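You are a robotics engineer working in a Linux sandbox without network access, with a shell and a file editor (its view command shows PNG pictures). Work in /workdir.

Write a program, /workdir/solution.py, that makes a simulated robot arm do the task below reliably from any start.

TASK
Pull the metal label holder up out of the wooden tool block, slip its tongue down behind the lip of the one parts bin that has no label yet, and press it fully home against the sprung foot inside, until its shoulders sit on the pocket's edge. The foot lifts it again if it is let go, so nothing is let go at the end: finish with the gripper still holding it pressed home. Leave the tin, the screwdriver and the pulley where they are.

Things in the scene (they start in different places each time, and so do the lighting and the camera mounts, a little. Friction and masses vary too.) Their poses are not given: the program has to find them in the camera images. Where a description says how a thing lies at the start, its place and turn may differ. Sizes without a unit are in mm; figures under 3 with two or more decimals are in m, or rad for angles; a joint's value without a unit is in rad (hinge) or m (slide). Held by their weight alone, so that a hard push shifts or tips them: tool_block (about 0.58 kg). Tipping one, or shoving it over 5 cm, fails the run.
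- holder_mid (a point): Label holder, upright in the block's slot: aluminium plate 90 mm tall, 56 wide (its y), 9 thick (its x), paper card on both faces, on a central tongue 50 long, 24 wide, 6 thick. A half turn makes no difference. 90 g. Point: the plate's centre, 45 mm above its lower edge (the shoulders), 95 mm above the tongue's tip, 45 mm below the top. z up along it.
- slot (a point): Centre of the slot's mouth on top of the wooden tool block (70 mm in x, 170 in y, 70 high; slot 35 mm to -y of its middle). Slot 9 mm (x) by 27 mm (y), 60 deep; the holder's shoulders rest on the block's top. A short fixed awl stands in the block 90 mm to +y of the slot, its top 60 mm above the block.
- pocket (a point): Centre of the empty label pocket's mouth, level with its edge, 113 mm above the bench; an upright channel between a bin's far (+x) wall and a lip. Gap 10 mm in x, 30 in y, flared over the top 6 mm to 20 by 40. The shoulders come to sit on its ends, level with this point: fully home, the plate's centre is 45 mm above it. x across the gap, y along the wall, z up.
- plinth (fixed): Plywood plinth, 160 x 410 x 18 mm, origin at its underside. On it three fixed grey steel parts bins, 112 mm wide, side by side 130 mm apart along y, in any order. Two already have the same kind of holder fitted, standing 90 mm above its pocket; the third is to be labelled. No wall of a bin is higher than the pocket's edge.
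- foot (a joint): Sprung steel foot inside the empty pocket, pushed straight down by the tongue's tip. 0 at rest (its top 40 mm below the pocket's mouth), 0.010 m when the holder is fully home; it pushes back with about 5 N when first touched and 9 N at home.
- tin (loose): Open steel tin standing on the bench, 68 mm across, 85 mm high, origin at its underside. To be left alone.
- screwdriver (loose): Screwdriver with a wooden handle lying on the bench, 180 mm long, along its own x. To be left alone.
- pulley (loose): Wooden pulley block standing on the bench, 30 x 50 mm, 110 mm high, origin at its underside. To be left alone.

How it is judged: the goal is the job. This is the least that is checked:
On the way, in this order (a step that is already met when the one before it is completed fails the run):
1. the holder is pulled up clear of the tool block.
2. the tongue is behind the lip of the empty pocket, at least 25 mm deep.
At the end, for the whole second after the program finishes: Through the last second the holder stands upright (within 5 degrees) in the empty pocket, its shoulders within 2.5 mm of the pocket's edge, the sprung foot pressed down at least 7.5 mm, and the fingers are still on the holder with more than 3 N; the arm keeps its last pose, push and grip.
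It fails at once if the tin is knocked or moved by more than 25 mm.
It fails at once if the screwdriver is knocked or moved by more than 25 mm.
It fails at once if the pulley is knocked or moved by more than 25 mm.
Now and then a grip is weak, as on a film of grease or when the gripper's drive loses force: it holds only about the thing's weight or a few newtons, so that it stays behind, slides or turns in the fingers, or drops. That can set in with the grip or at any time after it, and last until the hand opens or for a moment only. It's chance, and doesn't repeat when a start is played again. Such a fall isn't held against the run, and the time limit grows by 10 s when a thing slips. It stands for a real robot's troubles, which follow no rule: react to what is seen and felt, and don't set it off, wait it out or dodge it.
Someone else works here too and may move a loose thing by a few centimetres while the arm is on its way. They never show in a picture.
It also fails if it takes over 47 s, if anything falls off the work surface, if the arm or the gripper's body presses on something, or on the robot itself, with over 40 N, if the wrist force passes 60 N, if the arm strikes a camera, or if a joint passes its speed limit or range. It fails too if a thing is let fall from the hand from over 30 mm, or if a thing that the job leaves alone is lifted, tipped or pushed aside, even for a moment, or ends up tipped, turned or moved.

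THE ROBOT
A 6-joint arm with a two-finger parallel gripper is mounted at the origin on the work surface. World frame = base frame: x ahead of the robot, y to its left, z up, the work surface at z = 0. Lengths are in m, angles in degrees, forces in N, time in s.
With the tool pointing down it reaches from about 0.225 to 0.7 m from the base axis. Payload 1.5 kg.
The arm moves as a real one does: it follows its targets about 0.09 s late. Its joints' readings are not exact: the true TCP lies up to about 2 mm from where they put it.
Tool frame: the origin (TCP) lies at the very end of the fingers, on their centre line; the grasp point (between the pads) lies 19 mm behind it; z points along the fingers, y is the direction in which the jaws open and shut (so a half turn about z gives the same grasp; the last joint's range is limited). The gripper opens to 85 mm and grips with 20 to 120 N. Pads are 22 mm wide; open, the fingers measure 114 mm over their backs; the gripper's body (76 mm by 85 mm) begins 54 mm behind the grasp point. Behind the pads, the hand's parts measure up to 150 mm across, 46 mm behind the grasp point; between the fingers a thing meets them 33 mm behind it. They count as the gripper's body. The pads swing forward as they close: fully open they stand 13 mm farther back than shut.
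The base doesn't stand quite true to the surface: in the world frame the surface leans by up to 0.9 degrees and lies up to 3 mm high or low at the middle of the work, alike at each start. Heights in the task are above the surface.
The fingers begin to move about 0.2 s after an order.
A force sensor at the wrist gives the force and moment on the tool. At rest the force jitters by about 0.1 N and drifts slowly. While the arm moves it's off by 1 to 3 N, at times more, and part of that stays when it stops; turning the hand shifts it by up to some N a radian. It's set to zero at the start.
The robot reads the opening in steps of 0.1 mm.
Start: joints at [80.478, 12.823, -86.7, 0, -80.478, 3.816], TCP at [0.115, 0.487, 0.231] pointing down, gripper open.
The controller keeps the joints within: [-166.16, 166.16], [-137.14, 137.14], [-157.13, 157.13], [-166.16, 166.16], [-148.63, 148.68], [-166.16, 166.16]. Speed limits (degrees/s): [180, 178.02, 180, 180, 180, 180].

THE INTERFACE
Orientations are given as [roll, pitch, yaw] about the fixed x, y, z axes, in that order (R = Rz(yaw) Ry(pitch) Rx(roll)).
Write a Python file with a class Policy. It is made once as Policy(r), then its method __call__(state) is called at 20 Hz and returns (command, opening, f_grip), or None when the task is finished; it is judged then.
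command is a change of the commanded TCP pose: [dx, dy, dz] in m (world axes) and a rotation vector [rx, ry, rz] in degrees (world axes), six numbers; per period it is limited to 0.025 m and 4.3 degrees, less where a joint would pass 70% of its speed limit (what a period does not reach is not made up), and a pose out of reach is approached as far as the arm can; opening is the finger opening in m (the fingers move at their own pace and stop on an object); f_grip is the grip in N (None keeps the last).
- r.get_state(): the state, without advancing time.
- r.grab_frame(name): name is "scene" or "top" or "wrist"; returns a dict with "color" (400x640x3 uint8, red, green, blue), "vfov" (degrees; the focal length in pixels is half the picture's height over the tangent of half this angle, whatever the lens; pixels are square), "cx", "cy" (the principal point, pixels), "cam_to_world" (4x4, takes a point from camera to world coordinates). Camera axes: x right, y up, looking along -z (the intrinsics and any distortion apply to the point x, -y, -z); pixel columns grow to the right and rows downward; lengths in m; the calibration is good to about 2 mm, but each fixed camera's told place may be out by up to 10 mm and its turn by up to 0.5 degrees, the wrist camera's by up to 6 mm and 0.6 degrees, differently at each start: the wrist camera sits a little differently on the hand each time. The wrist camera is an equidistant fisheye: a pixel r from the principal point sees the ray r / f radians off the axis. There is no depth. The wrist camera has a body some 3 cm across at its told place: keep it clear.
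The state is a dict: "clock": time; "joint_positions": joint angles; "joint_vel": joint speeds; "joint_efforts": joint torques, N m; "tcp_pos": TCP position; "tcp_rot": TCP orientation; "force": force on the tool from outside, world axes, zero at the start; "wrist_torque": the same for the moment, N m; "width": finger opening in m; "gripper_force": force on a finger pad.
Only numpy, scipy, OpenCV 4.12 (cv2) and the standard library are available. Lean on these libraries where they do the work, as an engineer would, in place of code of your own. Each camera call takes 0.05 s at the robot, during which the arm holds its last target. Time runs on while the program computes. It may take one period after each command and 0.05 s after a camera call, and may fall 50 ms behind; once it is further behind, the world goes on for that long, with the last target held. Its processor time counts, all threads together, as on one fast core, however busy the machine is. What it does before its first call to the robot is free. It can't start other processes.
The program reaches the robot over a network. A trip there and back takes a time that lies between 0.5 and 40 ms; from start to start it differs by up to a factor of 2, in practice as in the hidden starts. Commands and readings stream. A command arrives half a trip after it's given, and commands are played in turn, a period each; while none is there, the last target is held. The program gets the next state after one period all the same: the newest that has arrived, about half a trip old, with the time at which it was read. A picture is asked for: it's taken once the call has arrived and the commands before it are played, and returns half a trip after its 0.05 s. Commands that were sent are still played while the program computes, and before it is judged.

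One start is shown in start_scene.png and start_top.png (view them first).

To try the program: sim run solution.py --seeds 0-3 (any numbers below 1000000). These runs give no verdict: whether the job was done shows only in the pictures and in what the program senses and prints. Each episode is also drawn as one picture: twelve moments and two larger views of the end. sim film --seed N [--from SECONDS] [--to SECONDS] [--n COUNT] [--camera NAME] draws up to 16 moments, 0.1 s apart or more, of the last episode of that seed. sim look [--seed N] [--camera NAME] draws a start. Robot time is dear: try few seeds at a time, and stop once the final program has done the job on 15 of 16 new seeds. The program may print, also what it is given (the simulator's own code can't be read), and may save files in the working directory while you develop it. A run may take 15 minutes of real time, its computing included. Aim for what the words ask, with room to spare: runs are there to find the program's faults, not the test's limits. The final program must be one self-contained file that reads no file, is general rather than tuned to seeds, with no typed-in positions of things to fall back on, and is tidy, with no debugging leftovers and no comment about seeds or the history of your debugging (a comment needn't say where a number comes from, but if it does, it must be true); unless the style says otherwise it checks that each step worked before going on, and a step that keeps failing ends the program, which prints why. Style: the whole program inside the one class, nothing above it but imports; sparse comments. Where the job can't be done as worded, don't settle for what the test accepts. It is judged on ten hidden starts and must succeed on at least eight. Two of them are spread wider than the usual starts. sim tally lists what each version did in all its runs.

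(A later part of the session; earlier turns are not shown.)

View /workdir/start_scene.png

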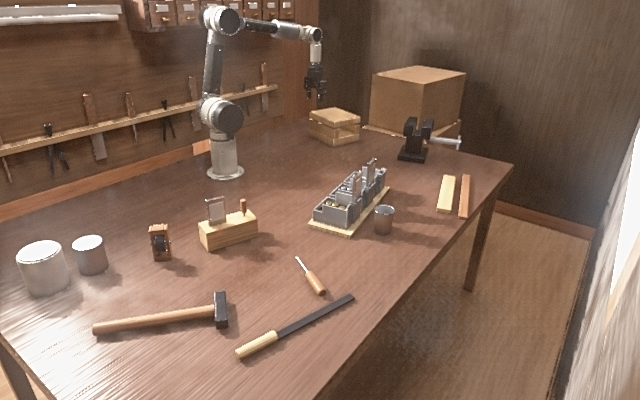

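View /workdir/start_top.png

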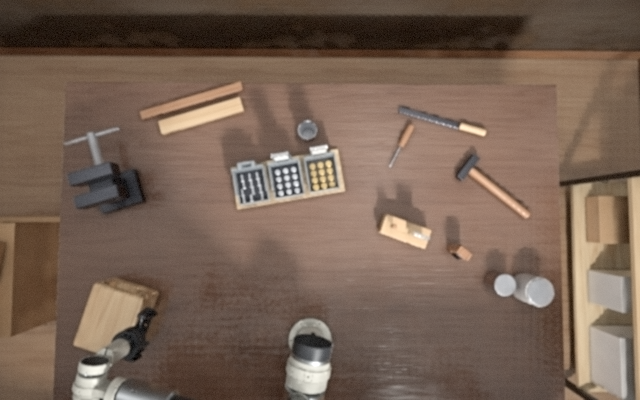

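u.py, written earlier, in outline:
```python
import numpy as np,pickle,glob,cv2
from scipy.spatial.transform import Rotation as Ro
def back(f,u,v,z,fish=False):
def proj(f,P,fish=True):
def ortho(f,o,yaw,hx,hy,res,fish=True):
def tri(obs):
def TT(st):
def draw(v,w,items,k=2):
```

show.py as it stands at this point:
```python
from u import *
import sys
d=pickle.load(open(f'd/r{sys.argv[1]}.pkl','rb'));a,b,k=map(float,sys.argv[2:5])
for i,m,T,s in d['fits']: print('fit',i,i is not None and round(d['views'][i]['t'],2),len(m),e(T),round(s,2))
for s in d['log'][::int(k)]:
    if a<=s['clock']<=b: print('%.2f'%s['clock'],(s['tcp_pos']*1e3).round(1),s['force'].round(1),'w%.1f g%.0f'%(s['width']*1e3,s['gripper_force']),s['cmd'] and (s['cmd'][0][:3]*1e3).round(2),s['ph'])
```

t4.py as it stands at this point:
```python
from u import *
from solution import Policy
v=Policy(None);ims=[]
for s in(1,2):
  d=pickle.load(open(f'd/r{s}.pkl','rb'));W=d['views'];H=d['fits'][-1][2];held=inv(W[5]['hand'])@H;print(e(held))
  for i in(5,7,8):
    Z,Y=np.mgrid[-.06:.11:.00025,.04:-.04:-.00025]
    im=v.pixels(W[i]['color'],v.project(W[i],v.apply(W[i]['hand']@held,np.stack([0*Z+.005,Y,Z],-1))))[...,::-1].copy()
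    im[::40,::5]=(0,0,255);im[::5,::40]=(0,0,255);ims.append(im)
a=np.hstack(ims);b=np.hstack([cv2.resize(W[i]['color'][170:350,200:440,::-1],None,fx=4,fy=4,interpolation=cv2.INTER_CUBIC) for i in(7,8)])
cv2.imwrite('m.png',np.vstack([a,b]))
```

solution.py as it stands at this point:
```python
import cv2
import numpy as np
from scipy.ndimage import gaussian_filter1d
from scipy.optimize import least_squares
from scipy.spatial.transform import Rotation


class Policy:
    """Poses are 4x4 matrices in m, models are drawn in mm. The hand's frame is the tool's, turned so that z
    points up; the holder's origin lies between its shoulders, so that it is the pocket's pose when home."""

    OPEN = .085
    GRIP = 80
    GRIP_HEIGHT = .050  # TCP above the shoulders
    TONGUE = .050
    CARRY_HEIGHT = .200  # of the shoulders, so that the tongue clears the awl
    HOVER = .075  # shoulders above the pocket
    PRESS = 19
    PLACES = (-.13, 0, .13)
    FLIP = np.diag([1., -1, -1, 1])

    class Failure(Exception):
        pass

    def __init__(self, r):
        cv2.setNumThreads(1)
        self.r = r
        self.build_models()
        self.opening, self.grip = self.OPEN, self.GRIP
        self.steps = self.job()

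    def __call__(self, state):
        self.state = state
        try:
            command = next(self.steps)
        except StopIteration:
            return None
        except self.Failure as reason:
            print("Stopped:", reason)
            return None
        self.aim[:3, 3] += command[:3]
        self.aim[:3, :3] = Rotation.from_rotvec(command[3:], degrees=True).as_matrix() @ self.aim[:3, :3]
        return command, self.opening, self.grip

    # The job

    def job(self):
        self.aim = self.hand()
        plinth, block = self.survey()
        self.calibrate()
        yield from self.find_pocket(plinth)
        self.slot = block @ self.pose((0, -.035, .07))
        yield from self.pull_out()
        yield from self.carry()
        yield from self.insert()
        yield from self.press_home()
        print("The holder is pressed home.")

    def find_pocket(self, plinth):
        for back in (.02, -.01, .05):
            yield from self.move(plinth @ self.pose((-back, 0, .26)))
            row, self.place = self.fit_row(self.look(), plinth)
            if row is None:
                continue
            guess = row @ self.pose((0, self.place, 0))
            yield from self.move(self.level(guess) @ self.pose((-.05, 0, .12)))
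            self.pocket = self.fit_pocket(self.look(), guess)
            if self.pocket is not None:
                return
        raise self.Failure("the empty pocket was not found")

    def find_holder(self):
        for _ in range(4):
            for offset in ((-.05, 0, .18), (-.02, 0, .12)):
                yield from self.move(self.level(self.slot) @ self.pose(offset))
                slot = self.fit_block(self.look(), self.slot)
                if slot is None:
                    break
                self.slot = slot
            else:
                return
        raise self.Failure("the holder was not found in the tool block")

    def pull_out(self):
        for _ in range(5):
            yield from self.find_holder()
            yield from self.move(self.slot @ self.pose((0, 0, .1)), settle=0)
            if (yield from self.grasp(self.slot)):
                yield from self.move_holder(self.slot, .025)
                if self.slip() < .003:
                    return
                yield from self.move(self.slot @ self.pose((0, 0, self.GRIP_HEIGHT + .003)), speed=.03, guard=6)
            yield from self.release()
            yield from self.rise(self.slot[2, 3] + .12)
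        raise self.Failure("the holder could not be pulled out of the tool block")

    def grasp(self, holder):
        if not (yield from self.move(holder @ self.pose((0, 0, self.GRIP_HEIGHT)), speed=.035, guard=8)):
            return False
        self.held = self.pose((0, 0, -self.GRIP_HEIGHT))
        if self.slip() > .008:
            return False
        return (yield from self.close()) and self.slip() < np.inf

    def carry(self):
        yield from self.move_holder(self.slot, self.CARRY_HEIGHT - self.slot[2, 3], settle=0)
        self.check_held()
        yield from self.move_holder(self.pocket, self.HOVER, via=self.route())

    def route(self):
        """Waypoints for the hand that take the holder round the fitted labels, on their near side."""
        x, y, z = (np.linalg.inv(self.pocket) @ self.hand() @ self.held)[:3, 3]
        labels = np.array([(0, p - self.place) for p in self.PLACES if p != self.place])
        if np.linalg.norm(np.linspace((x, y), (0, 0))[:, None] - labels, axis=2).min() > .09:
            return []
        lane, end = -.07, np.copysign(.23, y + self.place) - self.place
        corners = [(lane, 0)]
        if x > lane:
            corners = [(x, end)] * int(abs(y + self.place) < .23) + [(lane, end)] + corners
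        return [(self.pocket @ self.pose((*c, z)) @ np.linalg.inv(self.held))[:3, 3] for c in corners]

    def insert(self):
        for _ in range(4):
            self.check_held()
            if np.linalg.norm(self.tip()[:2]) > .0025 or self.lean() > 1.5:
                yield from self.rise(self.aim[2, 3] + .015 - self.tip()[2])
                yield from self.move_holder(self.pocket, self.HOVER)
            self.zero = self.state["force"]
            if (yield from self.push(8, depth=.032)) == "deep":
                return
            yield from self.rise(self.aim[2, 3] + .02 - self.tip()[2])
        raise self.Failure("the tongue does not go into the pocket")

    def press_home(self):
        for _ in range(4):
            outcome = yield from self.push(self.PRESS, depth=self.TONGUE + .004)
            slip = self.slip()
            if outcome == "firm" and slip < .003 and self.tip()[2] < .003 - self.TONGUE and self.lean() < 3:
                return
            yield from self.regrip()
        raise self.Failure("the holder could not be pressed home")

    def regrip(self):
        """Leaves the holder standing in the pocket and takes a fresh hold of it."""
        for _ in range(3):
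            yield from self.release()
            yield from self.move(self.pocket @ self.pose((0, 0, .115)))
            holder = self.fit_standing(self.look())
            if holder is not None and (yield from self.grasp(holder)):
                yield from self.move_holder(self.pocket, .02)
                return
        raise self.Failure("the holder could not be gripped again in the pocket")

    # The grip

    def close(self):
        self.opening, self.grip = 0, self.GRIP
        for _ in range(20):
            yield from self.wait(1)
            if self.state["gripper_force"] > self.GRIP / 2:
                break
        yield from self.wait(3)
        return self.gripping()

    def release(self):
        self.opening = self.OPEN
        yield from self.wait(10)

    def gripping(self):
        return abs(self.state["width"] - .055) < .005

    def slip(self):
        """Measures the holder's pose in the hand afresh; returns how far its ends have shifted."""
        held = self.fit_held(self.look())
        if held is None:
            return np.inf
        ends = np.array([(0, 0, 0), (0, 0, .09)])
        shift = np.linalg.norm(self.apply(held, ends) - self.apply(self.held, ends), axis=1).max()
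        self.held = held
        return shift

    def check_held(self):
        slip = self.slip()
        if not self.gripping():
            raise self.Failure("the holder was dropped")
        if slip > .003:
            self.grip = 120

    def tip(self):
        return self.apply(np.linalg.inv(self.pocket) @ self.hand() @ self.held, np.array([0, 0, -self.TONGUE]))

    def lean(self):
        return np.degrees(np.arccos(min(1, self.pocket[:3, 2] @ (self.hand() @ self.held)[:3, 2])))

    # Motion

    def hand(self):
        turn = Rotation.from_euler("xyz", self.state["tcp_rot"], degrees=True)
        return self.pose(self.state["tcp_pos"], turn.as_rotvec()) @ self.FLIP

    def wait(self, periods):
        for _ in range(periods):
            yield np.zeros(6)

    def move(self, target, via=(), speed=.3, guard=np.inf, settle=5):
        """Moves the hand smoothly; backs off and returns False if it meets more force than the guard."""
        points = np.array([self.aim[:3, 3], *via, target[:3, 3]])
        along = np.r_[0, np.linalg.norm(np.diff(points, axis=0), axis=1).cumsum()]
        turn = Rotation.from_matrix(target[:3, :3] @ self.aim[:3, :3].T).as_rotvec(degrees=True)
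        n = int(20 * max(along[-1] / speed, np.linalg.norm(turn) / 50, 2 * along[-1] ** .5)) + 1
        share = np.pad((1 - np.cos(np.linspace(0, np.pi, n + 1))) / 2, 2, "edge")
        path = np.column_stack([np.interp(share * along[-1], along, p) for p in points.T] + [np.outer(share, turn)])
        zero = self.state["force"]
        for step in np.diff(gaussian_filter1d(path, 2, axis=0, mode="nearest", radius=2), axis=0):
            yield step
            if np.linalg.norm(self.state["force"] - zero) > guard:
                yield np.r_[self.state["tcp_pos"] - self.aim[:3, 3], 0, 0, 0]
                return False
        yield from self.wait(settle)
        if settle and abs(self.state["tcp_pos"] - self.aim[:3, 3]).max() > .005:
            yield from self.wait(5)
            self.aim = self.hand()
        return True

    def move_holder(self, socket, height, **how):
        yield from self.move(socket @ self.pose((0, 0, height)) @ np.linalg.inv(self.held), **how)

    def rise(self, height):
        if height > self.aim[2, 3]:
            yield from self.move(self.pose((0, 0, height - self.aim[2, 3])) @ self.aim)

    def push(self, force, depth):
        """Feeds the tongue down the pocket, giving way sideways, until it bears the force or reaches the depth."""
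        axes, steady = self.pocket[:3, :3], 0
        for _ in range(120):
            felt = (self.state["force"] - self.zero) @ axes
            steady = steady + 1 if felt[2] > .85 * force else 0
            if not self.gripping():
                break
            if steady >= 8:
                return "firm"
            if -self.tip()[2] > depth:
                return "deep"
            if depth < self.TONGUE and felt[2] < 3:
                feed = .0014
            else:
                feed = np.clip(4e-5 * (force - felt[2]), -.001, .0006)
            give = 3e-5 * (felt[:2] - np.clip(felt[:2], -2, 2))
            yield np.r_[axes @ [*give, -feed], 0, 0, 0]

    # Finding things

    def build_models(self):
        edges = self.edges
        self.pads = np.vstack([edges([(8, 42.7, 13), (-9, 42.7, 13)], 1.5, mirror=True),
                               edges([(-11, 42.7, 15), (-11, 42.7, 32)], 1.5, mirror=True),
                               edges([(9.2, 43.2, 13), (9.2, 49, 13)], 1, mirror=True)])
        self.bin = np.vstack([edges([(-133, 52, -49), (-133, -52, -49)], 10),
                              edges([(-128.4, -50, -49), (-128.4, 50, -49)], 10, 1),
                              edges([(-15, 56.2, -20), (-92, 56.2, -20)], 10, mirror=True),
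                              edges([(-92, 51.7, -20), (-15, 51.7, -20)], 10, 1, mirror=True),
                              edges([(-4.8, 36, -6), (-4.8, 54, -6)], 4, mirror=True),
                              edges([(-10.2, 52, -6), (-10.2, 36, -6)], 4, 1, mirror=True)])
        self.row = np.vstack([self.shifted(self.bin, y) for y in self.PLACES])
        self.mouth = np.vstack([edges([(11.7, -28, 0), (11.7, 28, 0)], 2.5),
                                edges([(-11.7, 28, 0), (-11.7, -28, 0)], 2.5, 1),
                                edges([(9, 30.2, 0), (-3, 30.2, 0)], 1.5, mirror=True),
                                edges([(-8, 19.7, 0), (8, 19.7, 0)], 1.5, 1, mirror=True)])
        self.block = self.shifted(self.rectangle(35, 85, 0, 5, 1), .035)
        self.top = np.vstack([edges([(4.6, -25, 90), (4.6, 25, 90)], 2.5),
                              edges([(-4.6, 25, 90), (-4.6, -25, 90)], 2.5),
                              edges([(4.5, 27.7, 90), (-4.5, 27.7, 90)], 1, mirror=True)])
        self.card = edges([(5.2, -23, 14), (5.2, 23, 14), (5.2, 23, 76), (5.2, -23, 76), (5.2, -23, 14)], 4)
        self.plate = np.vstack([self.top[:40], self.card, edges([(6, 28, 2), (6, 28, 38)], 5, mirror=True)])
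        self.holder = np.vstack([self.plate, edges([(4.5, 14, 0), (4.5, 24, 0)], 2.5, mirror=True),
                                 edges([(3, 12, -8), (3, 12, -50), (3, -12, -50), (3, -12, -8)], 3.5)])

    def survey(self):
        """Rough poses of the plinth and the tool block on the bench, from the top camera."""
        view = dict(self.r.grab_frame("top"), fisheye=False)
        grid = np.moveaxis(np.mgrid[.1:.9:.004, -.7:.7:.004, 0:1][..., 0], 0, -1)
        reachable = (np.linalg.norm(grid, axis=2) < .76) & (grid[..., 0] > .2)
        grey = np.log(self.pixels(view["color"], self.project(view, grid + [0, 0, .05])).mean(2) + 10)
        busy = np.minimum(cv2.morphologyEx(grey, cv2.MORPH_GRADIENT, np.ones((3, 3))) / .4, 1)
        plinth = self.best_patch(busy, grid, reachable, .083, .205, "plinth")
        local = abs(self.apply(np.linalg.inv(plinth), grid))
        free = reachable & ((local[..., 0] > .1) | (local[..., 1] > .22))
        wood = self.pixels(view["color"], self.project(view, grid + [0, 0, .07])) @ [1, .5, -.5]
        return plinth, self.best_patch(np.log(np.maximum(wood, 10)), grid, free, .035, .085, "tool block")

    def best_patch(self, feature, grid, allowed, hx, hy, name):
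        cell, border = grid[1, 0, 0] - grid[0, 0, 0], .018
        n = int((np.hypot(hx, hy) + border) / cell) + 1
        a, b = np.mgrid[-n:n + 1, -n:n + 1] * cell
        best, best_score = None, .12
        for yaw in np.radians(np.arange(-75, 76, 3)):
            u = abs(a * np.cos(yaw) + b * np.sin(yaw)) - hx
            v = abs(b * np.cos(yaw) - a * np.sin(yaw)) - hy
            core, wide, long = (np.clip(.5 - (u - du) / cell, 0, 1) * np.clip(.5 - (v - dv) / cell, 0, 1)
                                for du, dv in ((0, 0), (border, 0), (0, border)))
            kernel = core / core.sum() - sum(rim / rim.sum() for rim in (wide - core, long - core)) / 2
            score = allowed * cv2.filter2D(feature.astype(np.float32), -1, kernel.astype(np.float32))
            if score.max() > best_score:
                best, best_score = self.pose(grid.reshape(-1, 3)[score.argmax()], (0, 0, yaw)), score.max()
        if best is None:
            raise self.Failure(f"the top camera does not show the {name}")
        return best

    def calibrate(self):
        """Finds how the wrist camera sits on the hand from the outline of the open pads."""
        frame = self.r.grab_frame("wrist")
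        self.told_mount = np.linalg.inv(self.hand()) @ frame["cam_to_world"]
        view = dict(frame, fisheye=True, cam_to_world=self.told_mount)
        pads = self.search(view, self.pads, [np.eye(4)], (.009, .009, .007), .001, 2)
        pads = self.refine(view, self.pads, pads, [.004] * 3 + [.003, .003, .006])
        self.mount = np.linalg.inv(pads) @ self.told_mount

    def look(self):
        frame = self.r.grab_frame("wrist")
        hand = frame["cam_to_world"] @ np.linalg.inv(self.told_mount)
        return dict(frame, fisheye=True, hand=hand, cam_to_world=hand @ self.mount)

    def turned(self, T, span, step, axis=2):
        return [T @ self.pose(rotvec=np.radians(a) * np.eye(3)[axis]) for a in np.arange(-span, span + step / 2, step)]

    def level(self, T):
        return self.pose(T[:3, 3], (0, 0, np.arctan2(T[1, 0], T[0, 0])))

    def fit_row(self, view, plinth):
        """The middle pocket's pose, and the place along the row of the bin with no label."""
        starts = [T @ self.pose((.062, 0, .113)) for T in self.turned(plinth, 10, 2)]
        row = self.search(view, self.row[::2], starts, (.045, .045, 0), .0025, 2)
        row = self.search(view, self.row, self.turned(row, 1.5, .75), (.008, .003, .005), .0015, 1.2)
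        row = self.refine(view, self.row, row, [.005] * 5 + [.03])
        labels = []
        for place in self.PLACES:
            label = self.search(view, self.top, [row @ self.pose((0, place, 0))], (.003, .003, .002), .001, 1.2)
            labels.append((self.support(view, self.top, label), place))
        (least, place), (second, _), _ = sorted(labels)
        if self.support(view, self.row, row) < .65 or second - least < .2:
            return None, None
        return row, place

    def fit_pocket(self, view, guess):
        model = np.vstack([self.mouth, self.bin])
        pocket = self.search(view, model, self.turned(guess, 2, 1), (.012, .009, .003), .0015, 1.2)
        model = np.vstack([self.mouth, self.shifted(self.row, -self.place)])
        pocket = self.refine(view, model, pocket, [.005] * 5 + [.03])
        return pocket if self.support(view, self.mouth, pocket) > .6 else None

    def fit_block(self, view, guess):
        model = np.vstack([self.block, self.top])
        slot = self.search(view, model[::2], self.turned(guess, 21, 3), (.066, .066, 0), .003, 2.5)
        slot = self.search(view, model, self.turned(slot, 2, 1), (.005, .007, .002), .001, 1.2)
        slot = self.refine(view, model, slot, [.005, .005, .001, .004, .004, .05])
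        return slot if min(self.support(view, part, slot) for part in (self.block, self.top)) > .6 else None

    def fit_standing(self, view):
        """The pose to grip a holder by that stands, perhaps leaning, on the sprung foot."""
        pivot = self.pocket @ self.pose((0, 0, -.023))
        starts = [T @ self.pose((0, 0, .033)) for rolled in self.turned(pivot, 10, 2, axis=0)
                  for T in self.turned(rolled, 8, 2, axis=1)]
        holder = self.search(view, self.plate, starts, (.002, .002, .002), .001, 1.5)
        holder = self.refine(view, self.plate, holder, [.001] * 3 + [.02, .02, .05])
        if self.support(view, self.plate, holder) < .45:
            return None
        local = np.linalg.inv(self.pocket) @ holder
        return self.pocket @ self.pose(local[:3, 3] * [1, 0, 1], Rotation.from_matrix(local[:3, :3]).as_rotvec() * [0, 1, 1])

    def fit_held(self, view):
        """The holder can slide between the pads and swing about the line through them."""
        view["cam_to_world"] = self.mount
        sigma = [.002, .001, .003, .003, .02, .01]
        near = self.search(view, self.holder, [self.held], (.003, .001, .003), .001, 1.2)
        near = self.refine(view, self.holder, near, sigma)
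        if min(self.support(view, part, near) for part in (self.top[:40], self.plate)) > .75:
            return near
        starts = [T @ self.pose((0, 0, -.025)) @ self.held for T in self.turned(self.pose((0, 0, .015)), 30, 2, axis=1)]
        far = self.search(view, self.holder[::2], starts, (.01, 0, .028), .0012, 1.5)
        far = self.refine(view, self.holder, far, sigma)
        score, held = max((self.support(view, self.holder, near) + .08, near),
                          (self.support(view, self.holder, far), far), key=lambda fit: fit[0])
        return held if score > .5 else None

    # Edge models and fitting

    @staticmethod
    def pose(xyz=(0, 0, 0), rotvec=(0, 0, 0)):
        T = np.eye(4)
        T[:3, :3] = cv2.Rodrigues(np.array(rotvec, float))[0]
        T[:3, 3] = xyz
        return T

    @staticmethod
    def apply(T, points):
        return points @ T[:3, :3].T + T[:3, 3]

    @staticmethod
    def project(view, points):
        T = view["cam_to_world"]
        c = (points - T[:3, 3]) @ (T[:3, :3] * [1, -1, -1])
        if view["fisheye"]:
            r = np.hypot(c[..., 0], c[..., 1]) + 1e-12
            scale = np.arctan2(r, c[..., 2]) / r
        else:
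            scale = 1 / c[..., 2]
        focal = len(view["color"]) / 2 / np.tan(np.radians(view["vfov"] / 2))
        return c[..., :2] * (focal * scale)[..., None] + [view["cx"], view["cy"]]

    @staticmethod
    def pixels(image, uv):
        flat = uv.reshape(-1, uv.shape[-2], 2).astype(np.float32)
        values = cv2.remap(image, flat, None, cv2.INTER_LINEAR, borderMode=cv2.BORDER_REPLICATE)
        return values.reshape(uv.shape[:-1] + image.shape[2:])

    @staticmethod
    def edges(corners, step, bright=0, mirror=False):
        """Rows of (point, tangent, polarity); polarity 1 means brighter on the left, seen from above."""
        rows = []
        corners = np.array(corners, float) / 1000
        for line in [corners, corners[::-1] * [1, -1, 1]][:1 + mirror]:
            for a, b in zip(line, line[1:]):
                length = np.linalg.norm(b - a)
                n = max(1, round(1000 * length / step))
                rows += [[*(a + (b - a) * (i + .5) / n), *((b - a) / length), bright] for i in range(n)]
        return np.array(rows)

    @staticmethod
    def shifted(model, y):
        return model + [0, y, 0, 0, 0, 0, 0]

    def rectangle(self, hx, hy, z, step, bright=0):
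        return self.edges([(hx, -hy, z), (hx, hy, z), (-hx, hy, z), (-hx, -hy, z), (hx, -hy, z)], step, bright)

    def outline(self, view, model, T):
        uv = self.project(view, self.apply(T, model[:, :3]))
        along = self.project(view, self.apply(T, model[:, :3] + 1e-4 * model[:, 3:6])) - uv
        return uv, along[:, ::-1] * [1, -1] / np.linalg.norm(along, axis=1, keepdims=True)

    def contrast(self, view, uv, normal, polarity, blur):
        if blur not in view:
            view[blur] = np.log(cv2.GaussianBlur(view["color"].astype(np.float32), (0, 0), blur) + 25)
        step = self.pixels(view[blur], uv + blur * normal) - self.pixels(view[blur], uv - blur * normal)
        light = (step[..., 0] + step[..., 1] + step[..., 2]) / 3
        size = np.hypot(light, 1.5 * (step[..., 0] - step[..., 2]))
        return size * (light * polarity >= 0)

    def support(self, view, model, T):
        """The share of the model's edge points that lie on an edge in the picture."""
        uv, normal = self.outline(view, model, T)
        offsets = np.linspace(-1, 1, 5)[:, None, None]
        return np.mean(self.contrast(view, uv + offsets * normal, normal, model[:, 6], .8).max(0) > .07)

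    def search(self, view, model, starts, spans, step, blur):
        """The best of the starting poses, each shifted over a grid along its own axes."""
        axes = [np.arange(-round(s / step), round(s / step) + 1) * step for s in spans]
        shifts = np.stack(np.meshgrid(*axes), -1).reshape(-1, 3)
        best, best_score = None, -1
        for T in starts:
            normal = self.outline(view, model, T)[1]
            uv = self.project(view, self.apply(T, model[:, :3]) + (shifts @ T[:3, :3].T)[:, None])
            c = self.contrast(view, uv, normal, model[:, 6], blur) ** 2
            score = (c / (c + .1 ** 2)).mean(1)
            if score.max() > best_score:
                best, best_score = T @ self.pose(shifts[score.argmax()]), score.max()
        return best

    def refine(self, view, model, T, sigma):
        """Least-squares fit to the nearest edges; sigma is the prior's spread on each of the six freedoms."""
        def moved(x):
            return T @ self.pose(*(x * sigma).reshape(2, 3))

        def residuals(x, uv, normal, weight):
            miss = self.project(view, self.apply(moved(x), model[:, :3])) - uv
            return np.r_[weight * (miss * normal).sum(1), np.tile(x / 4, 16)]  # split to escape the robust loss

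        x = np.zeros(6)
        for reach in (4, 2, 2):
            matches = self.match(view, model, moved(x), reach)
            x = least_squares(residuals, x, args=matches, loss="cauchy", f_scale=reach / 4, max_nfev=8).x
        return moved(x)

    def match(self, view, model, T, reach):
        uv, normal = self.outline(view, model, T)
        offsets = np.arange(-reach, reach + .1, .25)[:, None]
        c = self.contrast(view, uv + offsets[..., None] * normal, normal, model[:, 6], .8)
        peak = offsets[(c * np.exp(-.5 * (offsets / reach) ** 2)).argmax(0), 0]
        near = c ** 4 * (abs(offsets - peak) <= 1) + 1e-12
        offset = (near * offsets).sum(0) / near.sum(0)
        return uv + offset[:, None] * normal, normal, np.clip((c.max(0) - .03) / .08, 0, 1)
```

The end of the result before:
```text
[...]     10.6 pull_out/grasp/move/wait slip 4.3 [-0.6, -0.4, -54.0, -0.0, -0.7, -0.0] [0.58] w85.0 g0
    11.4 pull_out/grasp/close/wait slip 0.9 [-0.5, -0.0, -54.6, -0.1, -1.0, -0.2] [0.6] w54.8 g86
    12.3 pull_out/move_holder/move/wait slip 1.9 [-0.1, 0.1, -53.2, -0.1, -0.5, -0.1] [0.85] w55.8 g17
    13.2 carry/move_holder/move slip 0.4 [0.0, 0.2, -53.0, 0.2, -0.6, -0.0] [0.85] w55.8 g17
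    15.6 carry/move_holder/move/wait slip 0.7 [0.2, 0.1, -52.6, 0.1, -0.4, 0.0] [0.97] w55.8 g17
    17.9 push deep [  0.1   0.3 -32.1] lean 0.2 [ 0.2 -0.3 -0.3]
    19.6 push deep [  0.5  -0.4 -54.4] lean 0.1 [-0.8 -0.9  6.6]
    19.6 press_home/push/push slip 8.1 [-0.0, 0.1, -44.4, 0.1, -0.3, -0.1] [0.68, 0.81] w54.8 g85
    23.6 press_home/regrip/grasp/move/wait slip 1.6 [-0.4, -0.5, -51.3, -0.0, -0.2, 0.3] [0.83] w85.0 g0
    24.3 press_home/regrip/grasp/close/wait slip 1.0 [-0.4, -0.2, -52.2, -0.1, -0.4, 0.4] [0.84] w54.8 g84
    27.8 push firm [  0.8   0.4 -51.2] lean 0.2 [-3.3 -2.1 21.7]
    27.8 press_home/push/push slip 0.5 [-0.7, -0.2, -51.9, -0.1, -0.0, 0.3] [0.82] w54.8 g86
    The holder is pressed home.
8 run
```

```bash
cd /workdir; cat > ed.py <<'E'
s=open('solution.py').read()
def cut(a,b,new):
    global s
    i=s.index(a);s=s[:i]+new+s[s.index(b,i):];open('solution.py','w').write(s)
def rep(a,b):
    global s
    assert a in s,a
    s=s.replace(a,b);open('solution.py','w').write(s)
E
python3 - <<'E'
from ed import *
cut('    def fit_held','    # Edge models','''    def fit_between_fingers(self, view, guess, model):
        holder = self.search(view, model, [guess], (.005, .005, 0), .0007, 1.2)
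        holder = self.refine(view, model, holder, [.003, .003, .0001, .002, .003, .01])
        if self.support(view, self.top, holder) > .6 and self.support(view, model, holder) > .5:
            return np.linalg.inv(view["hand"]) @ holder

    def fit_held(self, view, model):
        """The holder can slide along the pads and swing about the line through them."""
        view["cam_to_world"] = self.mount
        pivot = self.pose((0, 0, .07))
        for swing, slide in ((1.5, .004), (15, .04)):
            starts = [T @ np.linalg.inv(pivot) for T in self.turned(self.held @ pivot, swing, 1.5, axis=1)]
            held = self.search(view, model, starts, (0, 0, slide), .0006, 1.2)
            held = self.refine(view, model, held, [.0001, .0005, .004, .003, .015, .01], pivot)
            if self.support(view, self.ridge, held) > .7 and self.support(view, model, held) > .55:
                return held

''')
rep('def refine(self, view, model, T, sigma):','def refine(self, view, model, T, sigma, pivot=np.eye(4)):')
rep('return T @ self.pose(*(x * sigma).reshape(2, 3))','return T @ pivot @ self.pose(*(x * sigma).reshape(2, 3)) @ np.linalg.inv(pivot)')
cut('        self.top = ','        self.card','''        self.ridge = np.vstack([edges([(x, -25, 90), (x, 25, 90)], 2.5) for x in (4.6, -4.6)])
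        self.top = np.vstack([self.ridge, edges([(4.5, 27.7, 90), (-4.5, 27.7, 90)], 1, mirror=True)])
''')
rep('self.top[:40]','self.ridge')
rep('''(3, -12, -8)], 3.5)])
''','''(3, -12, -8)], 3.5)])
        self.slotted = np.vstack([self.plate, edges([(0, -50, 0), (35, -50, 0), (35, 120, 0), (10, 120, 0)], 5)])
''')
E
cat > t5.py <<'E'
from u import *
from solution import Policy
v=Policy(None);ims=[]
for s in range(3,11):
  d=pickle.load(open(f'd/r{s}.pkl','rb'));W=d['views'];v.mount=d['attrs']['mount'];n=0
  for w in W:
    w['cam_to_world']=w['hand']@v.mount
    for i,m,T,_ in d['fits']:
        if i==w['i'] and len(m)==154: slot=T
    ph=w['ph']
    if 'find' in ph or 'regrip' in ph: continue
    if 'grasp/move' in ph: m=v.slotted;h=v.fit_between_fingers(w,slot,m);w['cam_to_world']=v.mount
    else: m=v.holder if 'carry' in ph else v.plate;h=v.fit_held(w,m)
    if h is None: print(s,ph,None);continue
    v.held=h;print(s,ph[:22].ljust(22),e(h),np.round([v.support(w,k,h) for k in(v.ridge,v.card,m)],2))
    if s in(3,4,9,10) and n<4: n+=1;ims.append(draw(v,w,[(m,h)],2)[340:740,400:880])
grid(ims,4)
E
python3 t5.py; python3 show.py 10 11.2 20 4 | grep -v fit
```

View /workdir/m.png

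```text
3 pull_out/grasp/move/wa [  0.35  -1.55 -50.58   0.06  -0.2   -0.09] [1.   0.59 0.82]
3 pull_out/grasp/close/w [  0.73  -0.91 -51.06   0.11  -0.51  -0.36] [0.98 0.61 0.72]
3 pull_out/move_holder/m [ -0.07  -0.83 -50.74   0.16   0.17  -0.42] [1.   0.64 0.76]
3 pull_out/grasp/move/wa [  0.82  -1.03 -50.66   0.03   0.33  -0.16] [0.88 0.57 0.73]
3 pull_out/grasp/close/w [ -0.59  -0.71 -50.59   0.04   1.47  -0.66] [1.   0.59 0.73]
3 pull_out/move_holder/m [ -1.31  -0.03 -51.82   0.11   1.94  -0.66] [1. 1. 1.]
4 pull_out/grasp/move/wa [ -0.25  -0.86 -50.67   0.05  -0.03   0.03] [1.   0.41 0.79]
4 pull_out/grasp/move/wa [ -0.21  -0.59 -50.68   0.05  -0.08  -0.04] [1.   0.3  0.75]
4 pull_out/grasp/close/w [  3.45  -0.88 -52.73   0.03  -3.02   0.13] [1.   0.7  0.78]
4 pull_out/move_holder/m [  3.71  -0.99 -52.88   0.04  -3.24   0.03] [1.   0.62 0.73]
4 pull_out/grasp/move/wa [ -0.06  -1.05 -50.73   0.07  -0.     0.21] [1.   0.43 0.79]
4 pull_out/grasp/close/w [  1.36  -0.36 -51.9    0.05  -1.18   0.12] [1.   0.41 0.69]
4 pull_out/move_holder/m [  0.52  -0.43 -51.52  -0.01  -0.51   0.16] [1.   0.62 0.81]
4 carry/move_holder/move [  0.75  -0.59 -51.73  -0.23  -0.71   0.22] [1.   0.62 0.83]
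4 carry/move_holder/move [  0.77  -0.61 -51.63  -0.3   -0.71   0.29] [1.   1.   0.97]
4 press_home/push/push   [  1.1   -0.44 -51.91  -0.26  -0.97   0.29] [0.98 0.66 0.76]
5 pull_out/grasp/move/wa [ -0.28  -0.4  -50.67   0.06   0.13  -0.14] [1.   0.84 0.94]
5 pull_out/grasp/close/w [ -0.53  -0.2  -51.58   0.08   0.31   0.14] [0.98 0.84 0.9 ]
5 pull_out/move_holder/m [ -0.65  -0.03 -51.67   0.07   0.35   0.38] [1.   0.79 0.89]
5 carry/move_holder/move [ -0.65   0.01 -51.86   0.04   0.3    0.36] [1.   0.86 0.93]
5 carry/move_holder/move [ -0.59  -0.13 -51.97  -0.04   0.18   0.39] [1.   1.   0.98]
5 press_home/push/push   [ -0.9   -0.13 -51.83  -0.03   0.39   0.53] [0.98 1.   0.98]
6 pull_out/grasp/move/wa [ -0.52  -0.71 -50.63  -0.02  -0.01  -0.51] [1.   0.62 0.87]
6 pull_out/grasp/close/w [  0.11  -0.18 -52.2   -0.    -0.52  -0.31] [1.   0.61 0.8 ]
6 pull_out/move_holder/m [ -0.19  -0.15 -53.11  -0.01  -0.27  -0.23] [1.   0.71 0.85]
6 carry/move_holder/move [ -0.02  -0.17 -52.3   -0.05  -0.41   0.08] [1.   0.36 0.72]
6 carry/move_holder/move [ -0.11  -0.22 -53.26  -0.06  -0.33   0.06] [1.   0.59 0.84]
6 press_home/push/push   [ -0.37  -0.16 -52.96  -0.09  -0.11  -0.01] [0.95 0.75 0.85]
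7 pull_out/grasp/move/wa [  0.47  -0.65 -50.64   0.07   0.37   0.08] [1.   0.88 0.93]
7 pull_out/grasp/close/w [  0.34  -0.17 -50.99   0.08   0.46   0.25] [1.   0.95 0.97]
7 pull_out/move_holder/m [ -0.47   0.1  -50.9    0.07   1.06   0.43] [1.   0.86 0.93]
7 carry/move_holder/move [  0.    -0.09 -51.44  -0.12   0.59   0.36] [1.   1.   0.97]
7 carry/move_holder/move [  0.11  -0.24 -51.52  -0.23   0.43   0.33] [0.98 1.   0.98]
7 press_home/push/push   [ -0.47  -0.21 -51.41  -0.23   0.84   0.37] [0.95 1.   0.96]
8 pull_out/grasp/move/wa [ -0.39  -0.07 -50.66  -0.     0.27   0.64] [1.   0.66 0.8 ]
8 pull_out/grasp/close/w [  0.19   0.07 -52.25  -0.06  -0.21   0.21] [1.   0.52 0.73]
8 pull_out/move_holder/m [ -0.34   0.   -52.02  -0.07   0.24   0.07] [1.   0.93 0.95]
8 carry/move_holder/move [ -0.07  -0.08 -52.16  -0.03   0.03   0.21] [1.   0.57 0.83]
8 carry/move_holder/move [ -0.02  -0.12 -52.18  -0.09   0.02   0.27] [1.   1.   0.97]
8 press_home/push/push   [ -0.57  -0.03 -51.9   -0.07   0.51   0.35] [0.95 0.98 0.94]
9 pull_out/grasp/move/wa [ -0.48  -0.48 -50.68   0.03   0.36   0.12] [1.   0.46 0.78]
9 pull_out/grasp/move/wa [ -0.67  -0.64 -50.65  -0.01   0.43   0.07] [1.   0.46 0.78]
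9 pull_out/grasp/move/wa [ -0.8   -0.65 -50.65  -0.     0.51  -0.06] [1.   0.54 0.8 ]
9 pull_out/grasp/move/wa [ -0.63  -0.65 -50.64   0.01   0.49   0.09] [1.   0.43 0.76]
9 pull_out/grasp/move/wa [ -0.66  -0.76 -50.66   0.     0.49   0.07] [1.   0.46 0.78]
10 pull_out/grasp/move/wa [ -0.06  -0.73 -50.64   0.02   0.17   0.3 ] [1.   0.55 0.84]
10 pull_out/grasp/close/w [  3.94  -0.92 -52.69   0.02  -3.08   0.17] [1.   0.84 0.85]
10 pull_out/move_holder/m [  0.31   0.18 -51.74   0.07  -0.17   0.18] [1.   0.93 0.96]
10 carry/move_holder/move [  0.54   0.27 -51.5    0.18  -0.39   0.14] [1.   0.62 0.85]
10 carry/move_holder/move [  0.36   0.16 -51.98   0.13  -0.26   0.15] [1.   0.96 0.97]
10 press_home/push/push   [ -0.56   0.22 -57.36   0.16   0.43  -0.03] [0.95 0.66 0.75]
10 press_home/push/push   [  0.12   0.01 -51.31   0.13  -0.28   0.22] [0.95 0.88 0.91]
11.37 [ 452.2 -273.7  120.1] [ 1.6  2.6 18.7] w54.8 g86 [0.01 0.   0.22] pull_out/move_holder/move
11.66 [ 452.2 -273.7  120.1] [ 1.7  2.5 18.6] w54.8 g86 [0.24 0.08 5.  ] pull_out/move_holder/move
11.86 [ 448.7 -273.2  126.9] [ 1.4  1.4 -1.4] w55.6 g25 [0.11 0.04 2.19] pull_out/move_holder/move
12.06 [ 452.3 -274.6  147. ] [ 1.6  2.  -0.5] w55.8 g17 [0. 0. 0.] pull_out/move_holder/move/wait
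12.26 [ 452.5 -273.5  148.4] [ 1.7  1.7 -0.9] w55.8 g17 [-0.   -0.    0.23] carry/move_holder/move
12.55 [ 452.9 -273.1  149.8] [ 1.3  1.5 -1.4] w55.8 g17 [-0.05 -0.02  6.81] carry/move_holder/move
12.75 [ 452.4 -272.9  168. ] [ 2.   1.6 -1.5] w55.8 g17 [-0.08 -0.03 11.98] carry/move_holder/move
12.95 [ 453.  -273.3  213.2] [ 2.5  1.6 -0.1] w55.8 g17 [-0.05 -0.02  6.81] carry/move_holder/move
13.15 [ 453.6 -273.6  249.4] [ 1.1  1.8 -0. ] w55.8 g17 [-0.   -0.    0.23] carry/move_holder/move
13.45 [ 452.9 -272.6  254.3] [ 1.5  1.6 -1.1] w55.8 g17 [ 0.73  2.97 -0.01] carry/move_holder/move
13.65 [ 454.3 -269.2  255.6] [ 1.4  0.4 -0.7] w55.8 g17 [ 2.46 10.   -0.04] carry/move_holder/move
13.85 [ 460.6 -236.1  255.4] [ 2.1  0.4 -1.9] w55.8 g17 [ 3.94 16.04 -0.06] carry/move_holder/move
14.05 [ 475.1 -178.1  255.4] [ 0.8  1.5 -1.8] w55.8 g17 [ 4.97 20.24 -0.08] carry/move_holder/move
14.25 [ 493.9 -101.3  255.5] [ 3.   1.  -1.4] w55.8 g17 [ 5.43 22.14 -0.08] carry/move_holder/move
14.45 [515.2 -14.5 256. ] [ 1.9  1.  -1.2] w55.8 g17 [ 5.28 21.5  -0.08] carry/move_holder/move
14.65 [537.3  72.7 256. ] [ 2.4  2.4 -1.4] w55.8 g17 [ 4.52 18.41 -0.07] carry/move_holder/move
14.85 [557.3 149.3 255.8] [ 2.1  4.1 -1.5] w55.8 g17 [10.71  1.91 -2.07] carry/move_holder/move
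15.05 [591.4 180.3 250.9] [ 3.2  3.5 -0.3] w55.8 g17 [ 6.5  -0.91 -1.35] carry/move_holder/move
15.25 [624.6 177.4 242.1] [ 2.8  2.4 -1.5] w55.8 g17 [ 0.64 -0.09 -0.13] carry/move_holder/move
15.45 [632.9 175.6 239.5] [ 2.7  1.9 -0.8] w55.8 g17 [0. 0. 0.] carry/move_holder/move/wait
15.74 [633.5 174.7 238.4] [ 2.7  1.8 -0.9] w55.8 g17 [ 0.  -0.  -1.4] insert/push/push
15.94 [633.8 174.4 237.4] [ 2.6  1.7 -0.1] w55.8 g17 [ 0.  -0.  -1.4] insert/push/push
16.14 [633.9 174.3 229.7] [ 3.   1.8 -0.8] w55.8 g17 [ 0.  -0.  -1.4] insert/push/push
16.34 [633.9 174.3 223.3] [ 3.   1.9 -1.2] w55.8 g17 [ 0.  -0.  -1.4] insert/push/push
16.54 [633.9 174.2 217.5] [ 2.6  2.3 -0.7] w55.8 g17 [ 0.  -0.  -1.4] insert/push/push
16.74 [634.  174.  212.1] [ 2.8  2.1 -0.4] w55.8 g17 [ 0.  -0.  -1.4] insert/push/push
16.94 [634.  174.  205.9] [ 2.9  1.9 -1. ] w55.8 g17 [ 0.  -0.  -1.4] insert/push/push
17.14 [634.  174.  200.5] [ 2.6  1.9 -0.6] w55.8 g17 [ 0.  -0.  -1.4] insert/push/push
17.34 [634.  174.  194.9] [ 2.5  1.7 -1. ] w55.8 g17 [ 0.  -0.  -1.4] insert/push/push
17.54 [634.  174.  189.3] [ 2.7  2.1 -0.9] w55.8 g17 [ 0.  -0.  -1.4] insert/push/push
17.74 [634.  174.  183.7] [ 2.8  1.6 -0.6] w55.8 g17 [ 0.  -0.  -1.4] insert/push/push
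17.94 [634.  174.  178.1] [ 3.   1.7 -0.8] w55.8 g17 [ 0.  -0.  -0.6] press_home/push/push
18.14 [634.2 173.3 174.4] [ 2.6  1.9 -0.8] w55.8 g17 [ 0.  -0.  -0.6] press_home/push/push
18.34 [634.3 173.3 172.2] [ 2.8  1.9 -0.8] w55.8 g17 [ 0.  -0.  -0.6] press_home/push/push
18.54 [634.4 173.3 170.1] [2.7 1.4 1.8] w55.8 g17 [ 0.  -0.  -0.6] press_home/push/push
18.74 [634.4 173.3 167.7] [2.8 1.6 1.5] w55.8 g18 [ 0.  -0.  -0.6] press_home/push/push
18.94 [634.3 173.3 165. ] [2.6 1.5 1.9] w55.8 g18 [ 0.  -0.  -0.6] press_home/push/push
19.14 [634.3 173.3 162.6] [2.6 1.8 1.5] w55.8 g17 [ 0.  -0.  -0.6] press_home/push/push
19.34 [634.3 173.3 160.6] [2.1 1.3 4.6] w54.8 g85 [ 0.   -0.   -0.54] press_home/push/push
19.54 [634.3 173.3 158.3] [2.  1.  5.5] w54.8 g85 [ 0.   -0.   -0.51] press_home/push/push
19.93 [634.3 173.2 156. ] [2.  0.8 6.2] w54.8 g85 [0. 0. 0.] press_home/regrip/release/wait
```

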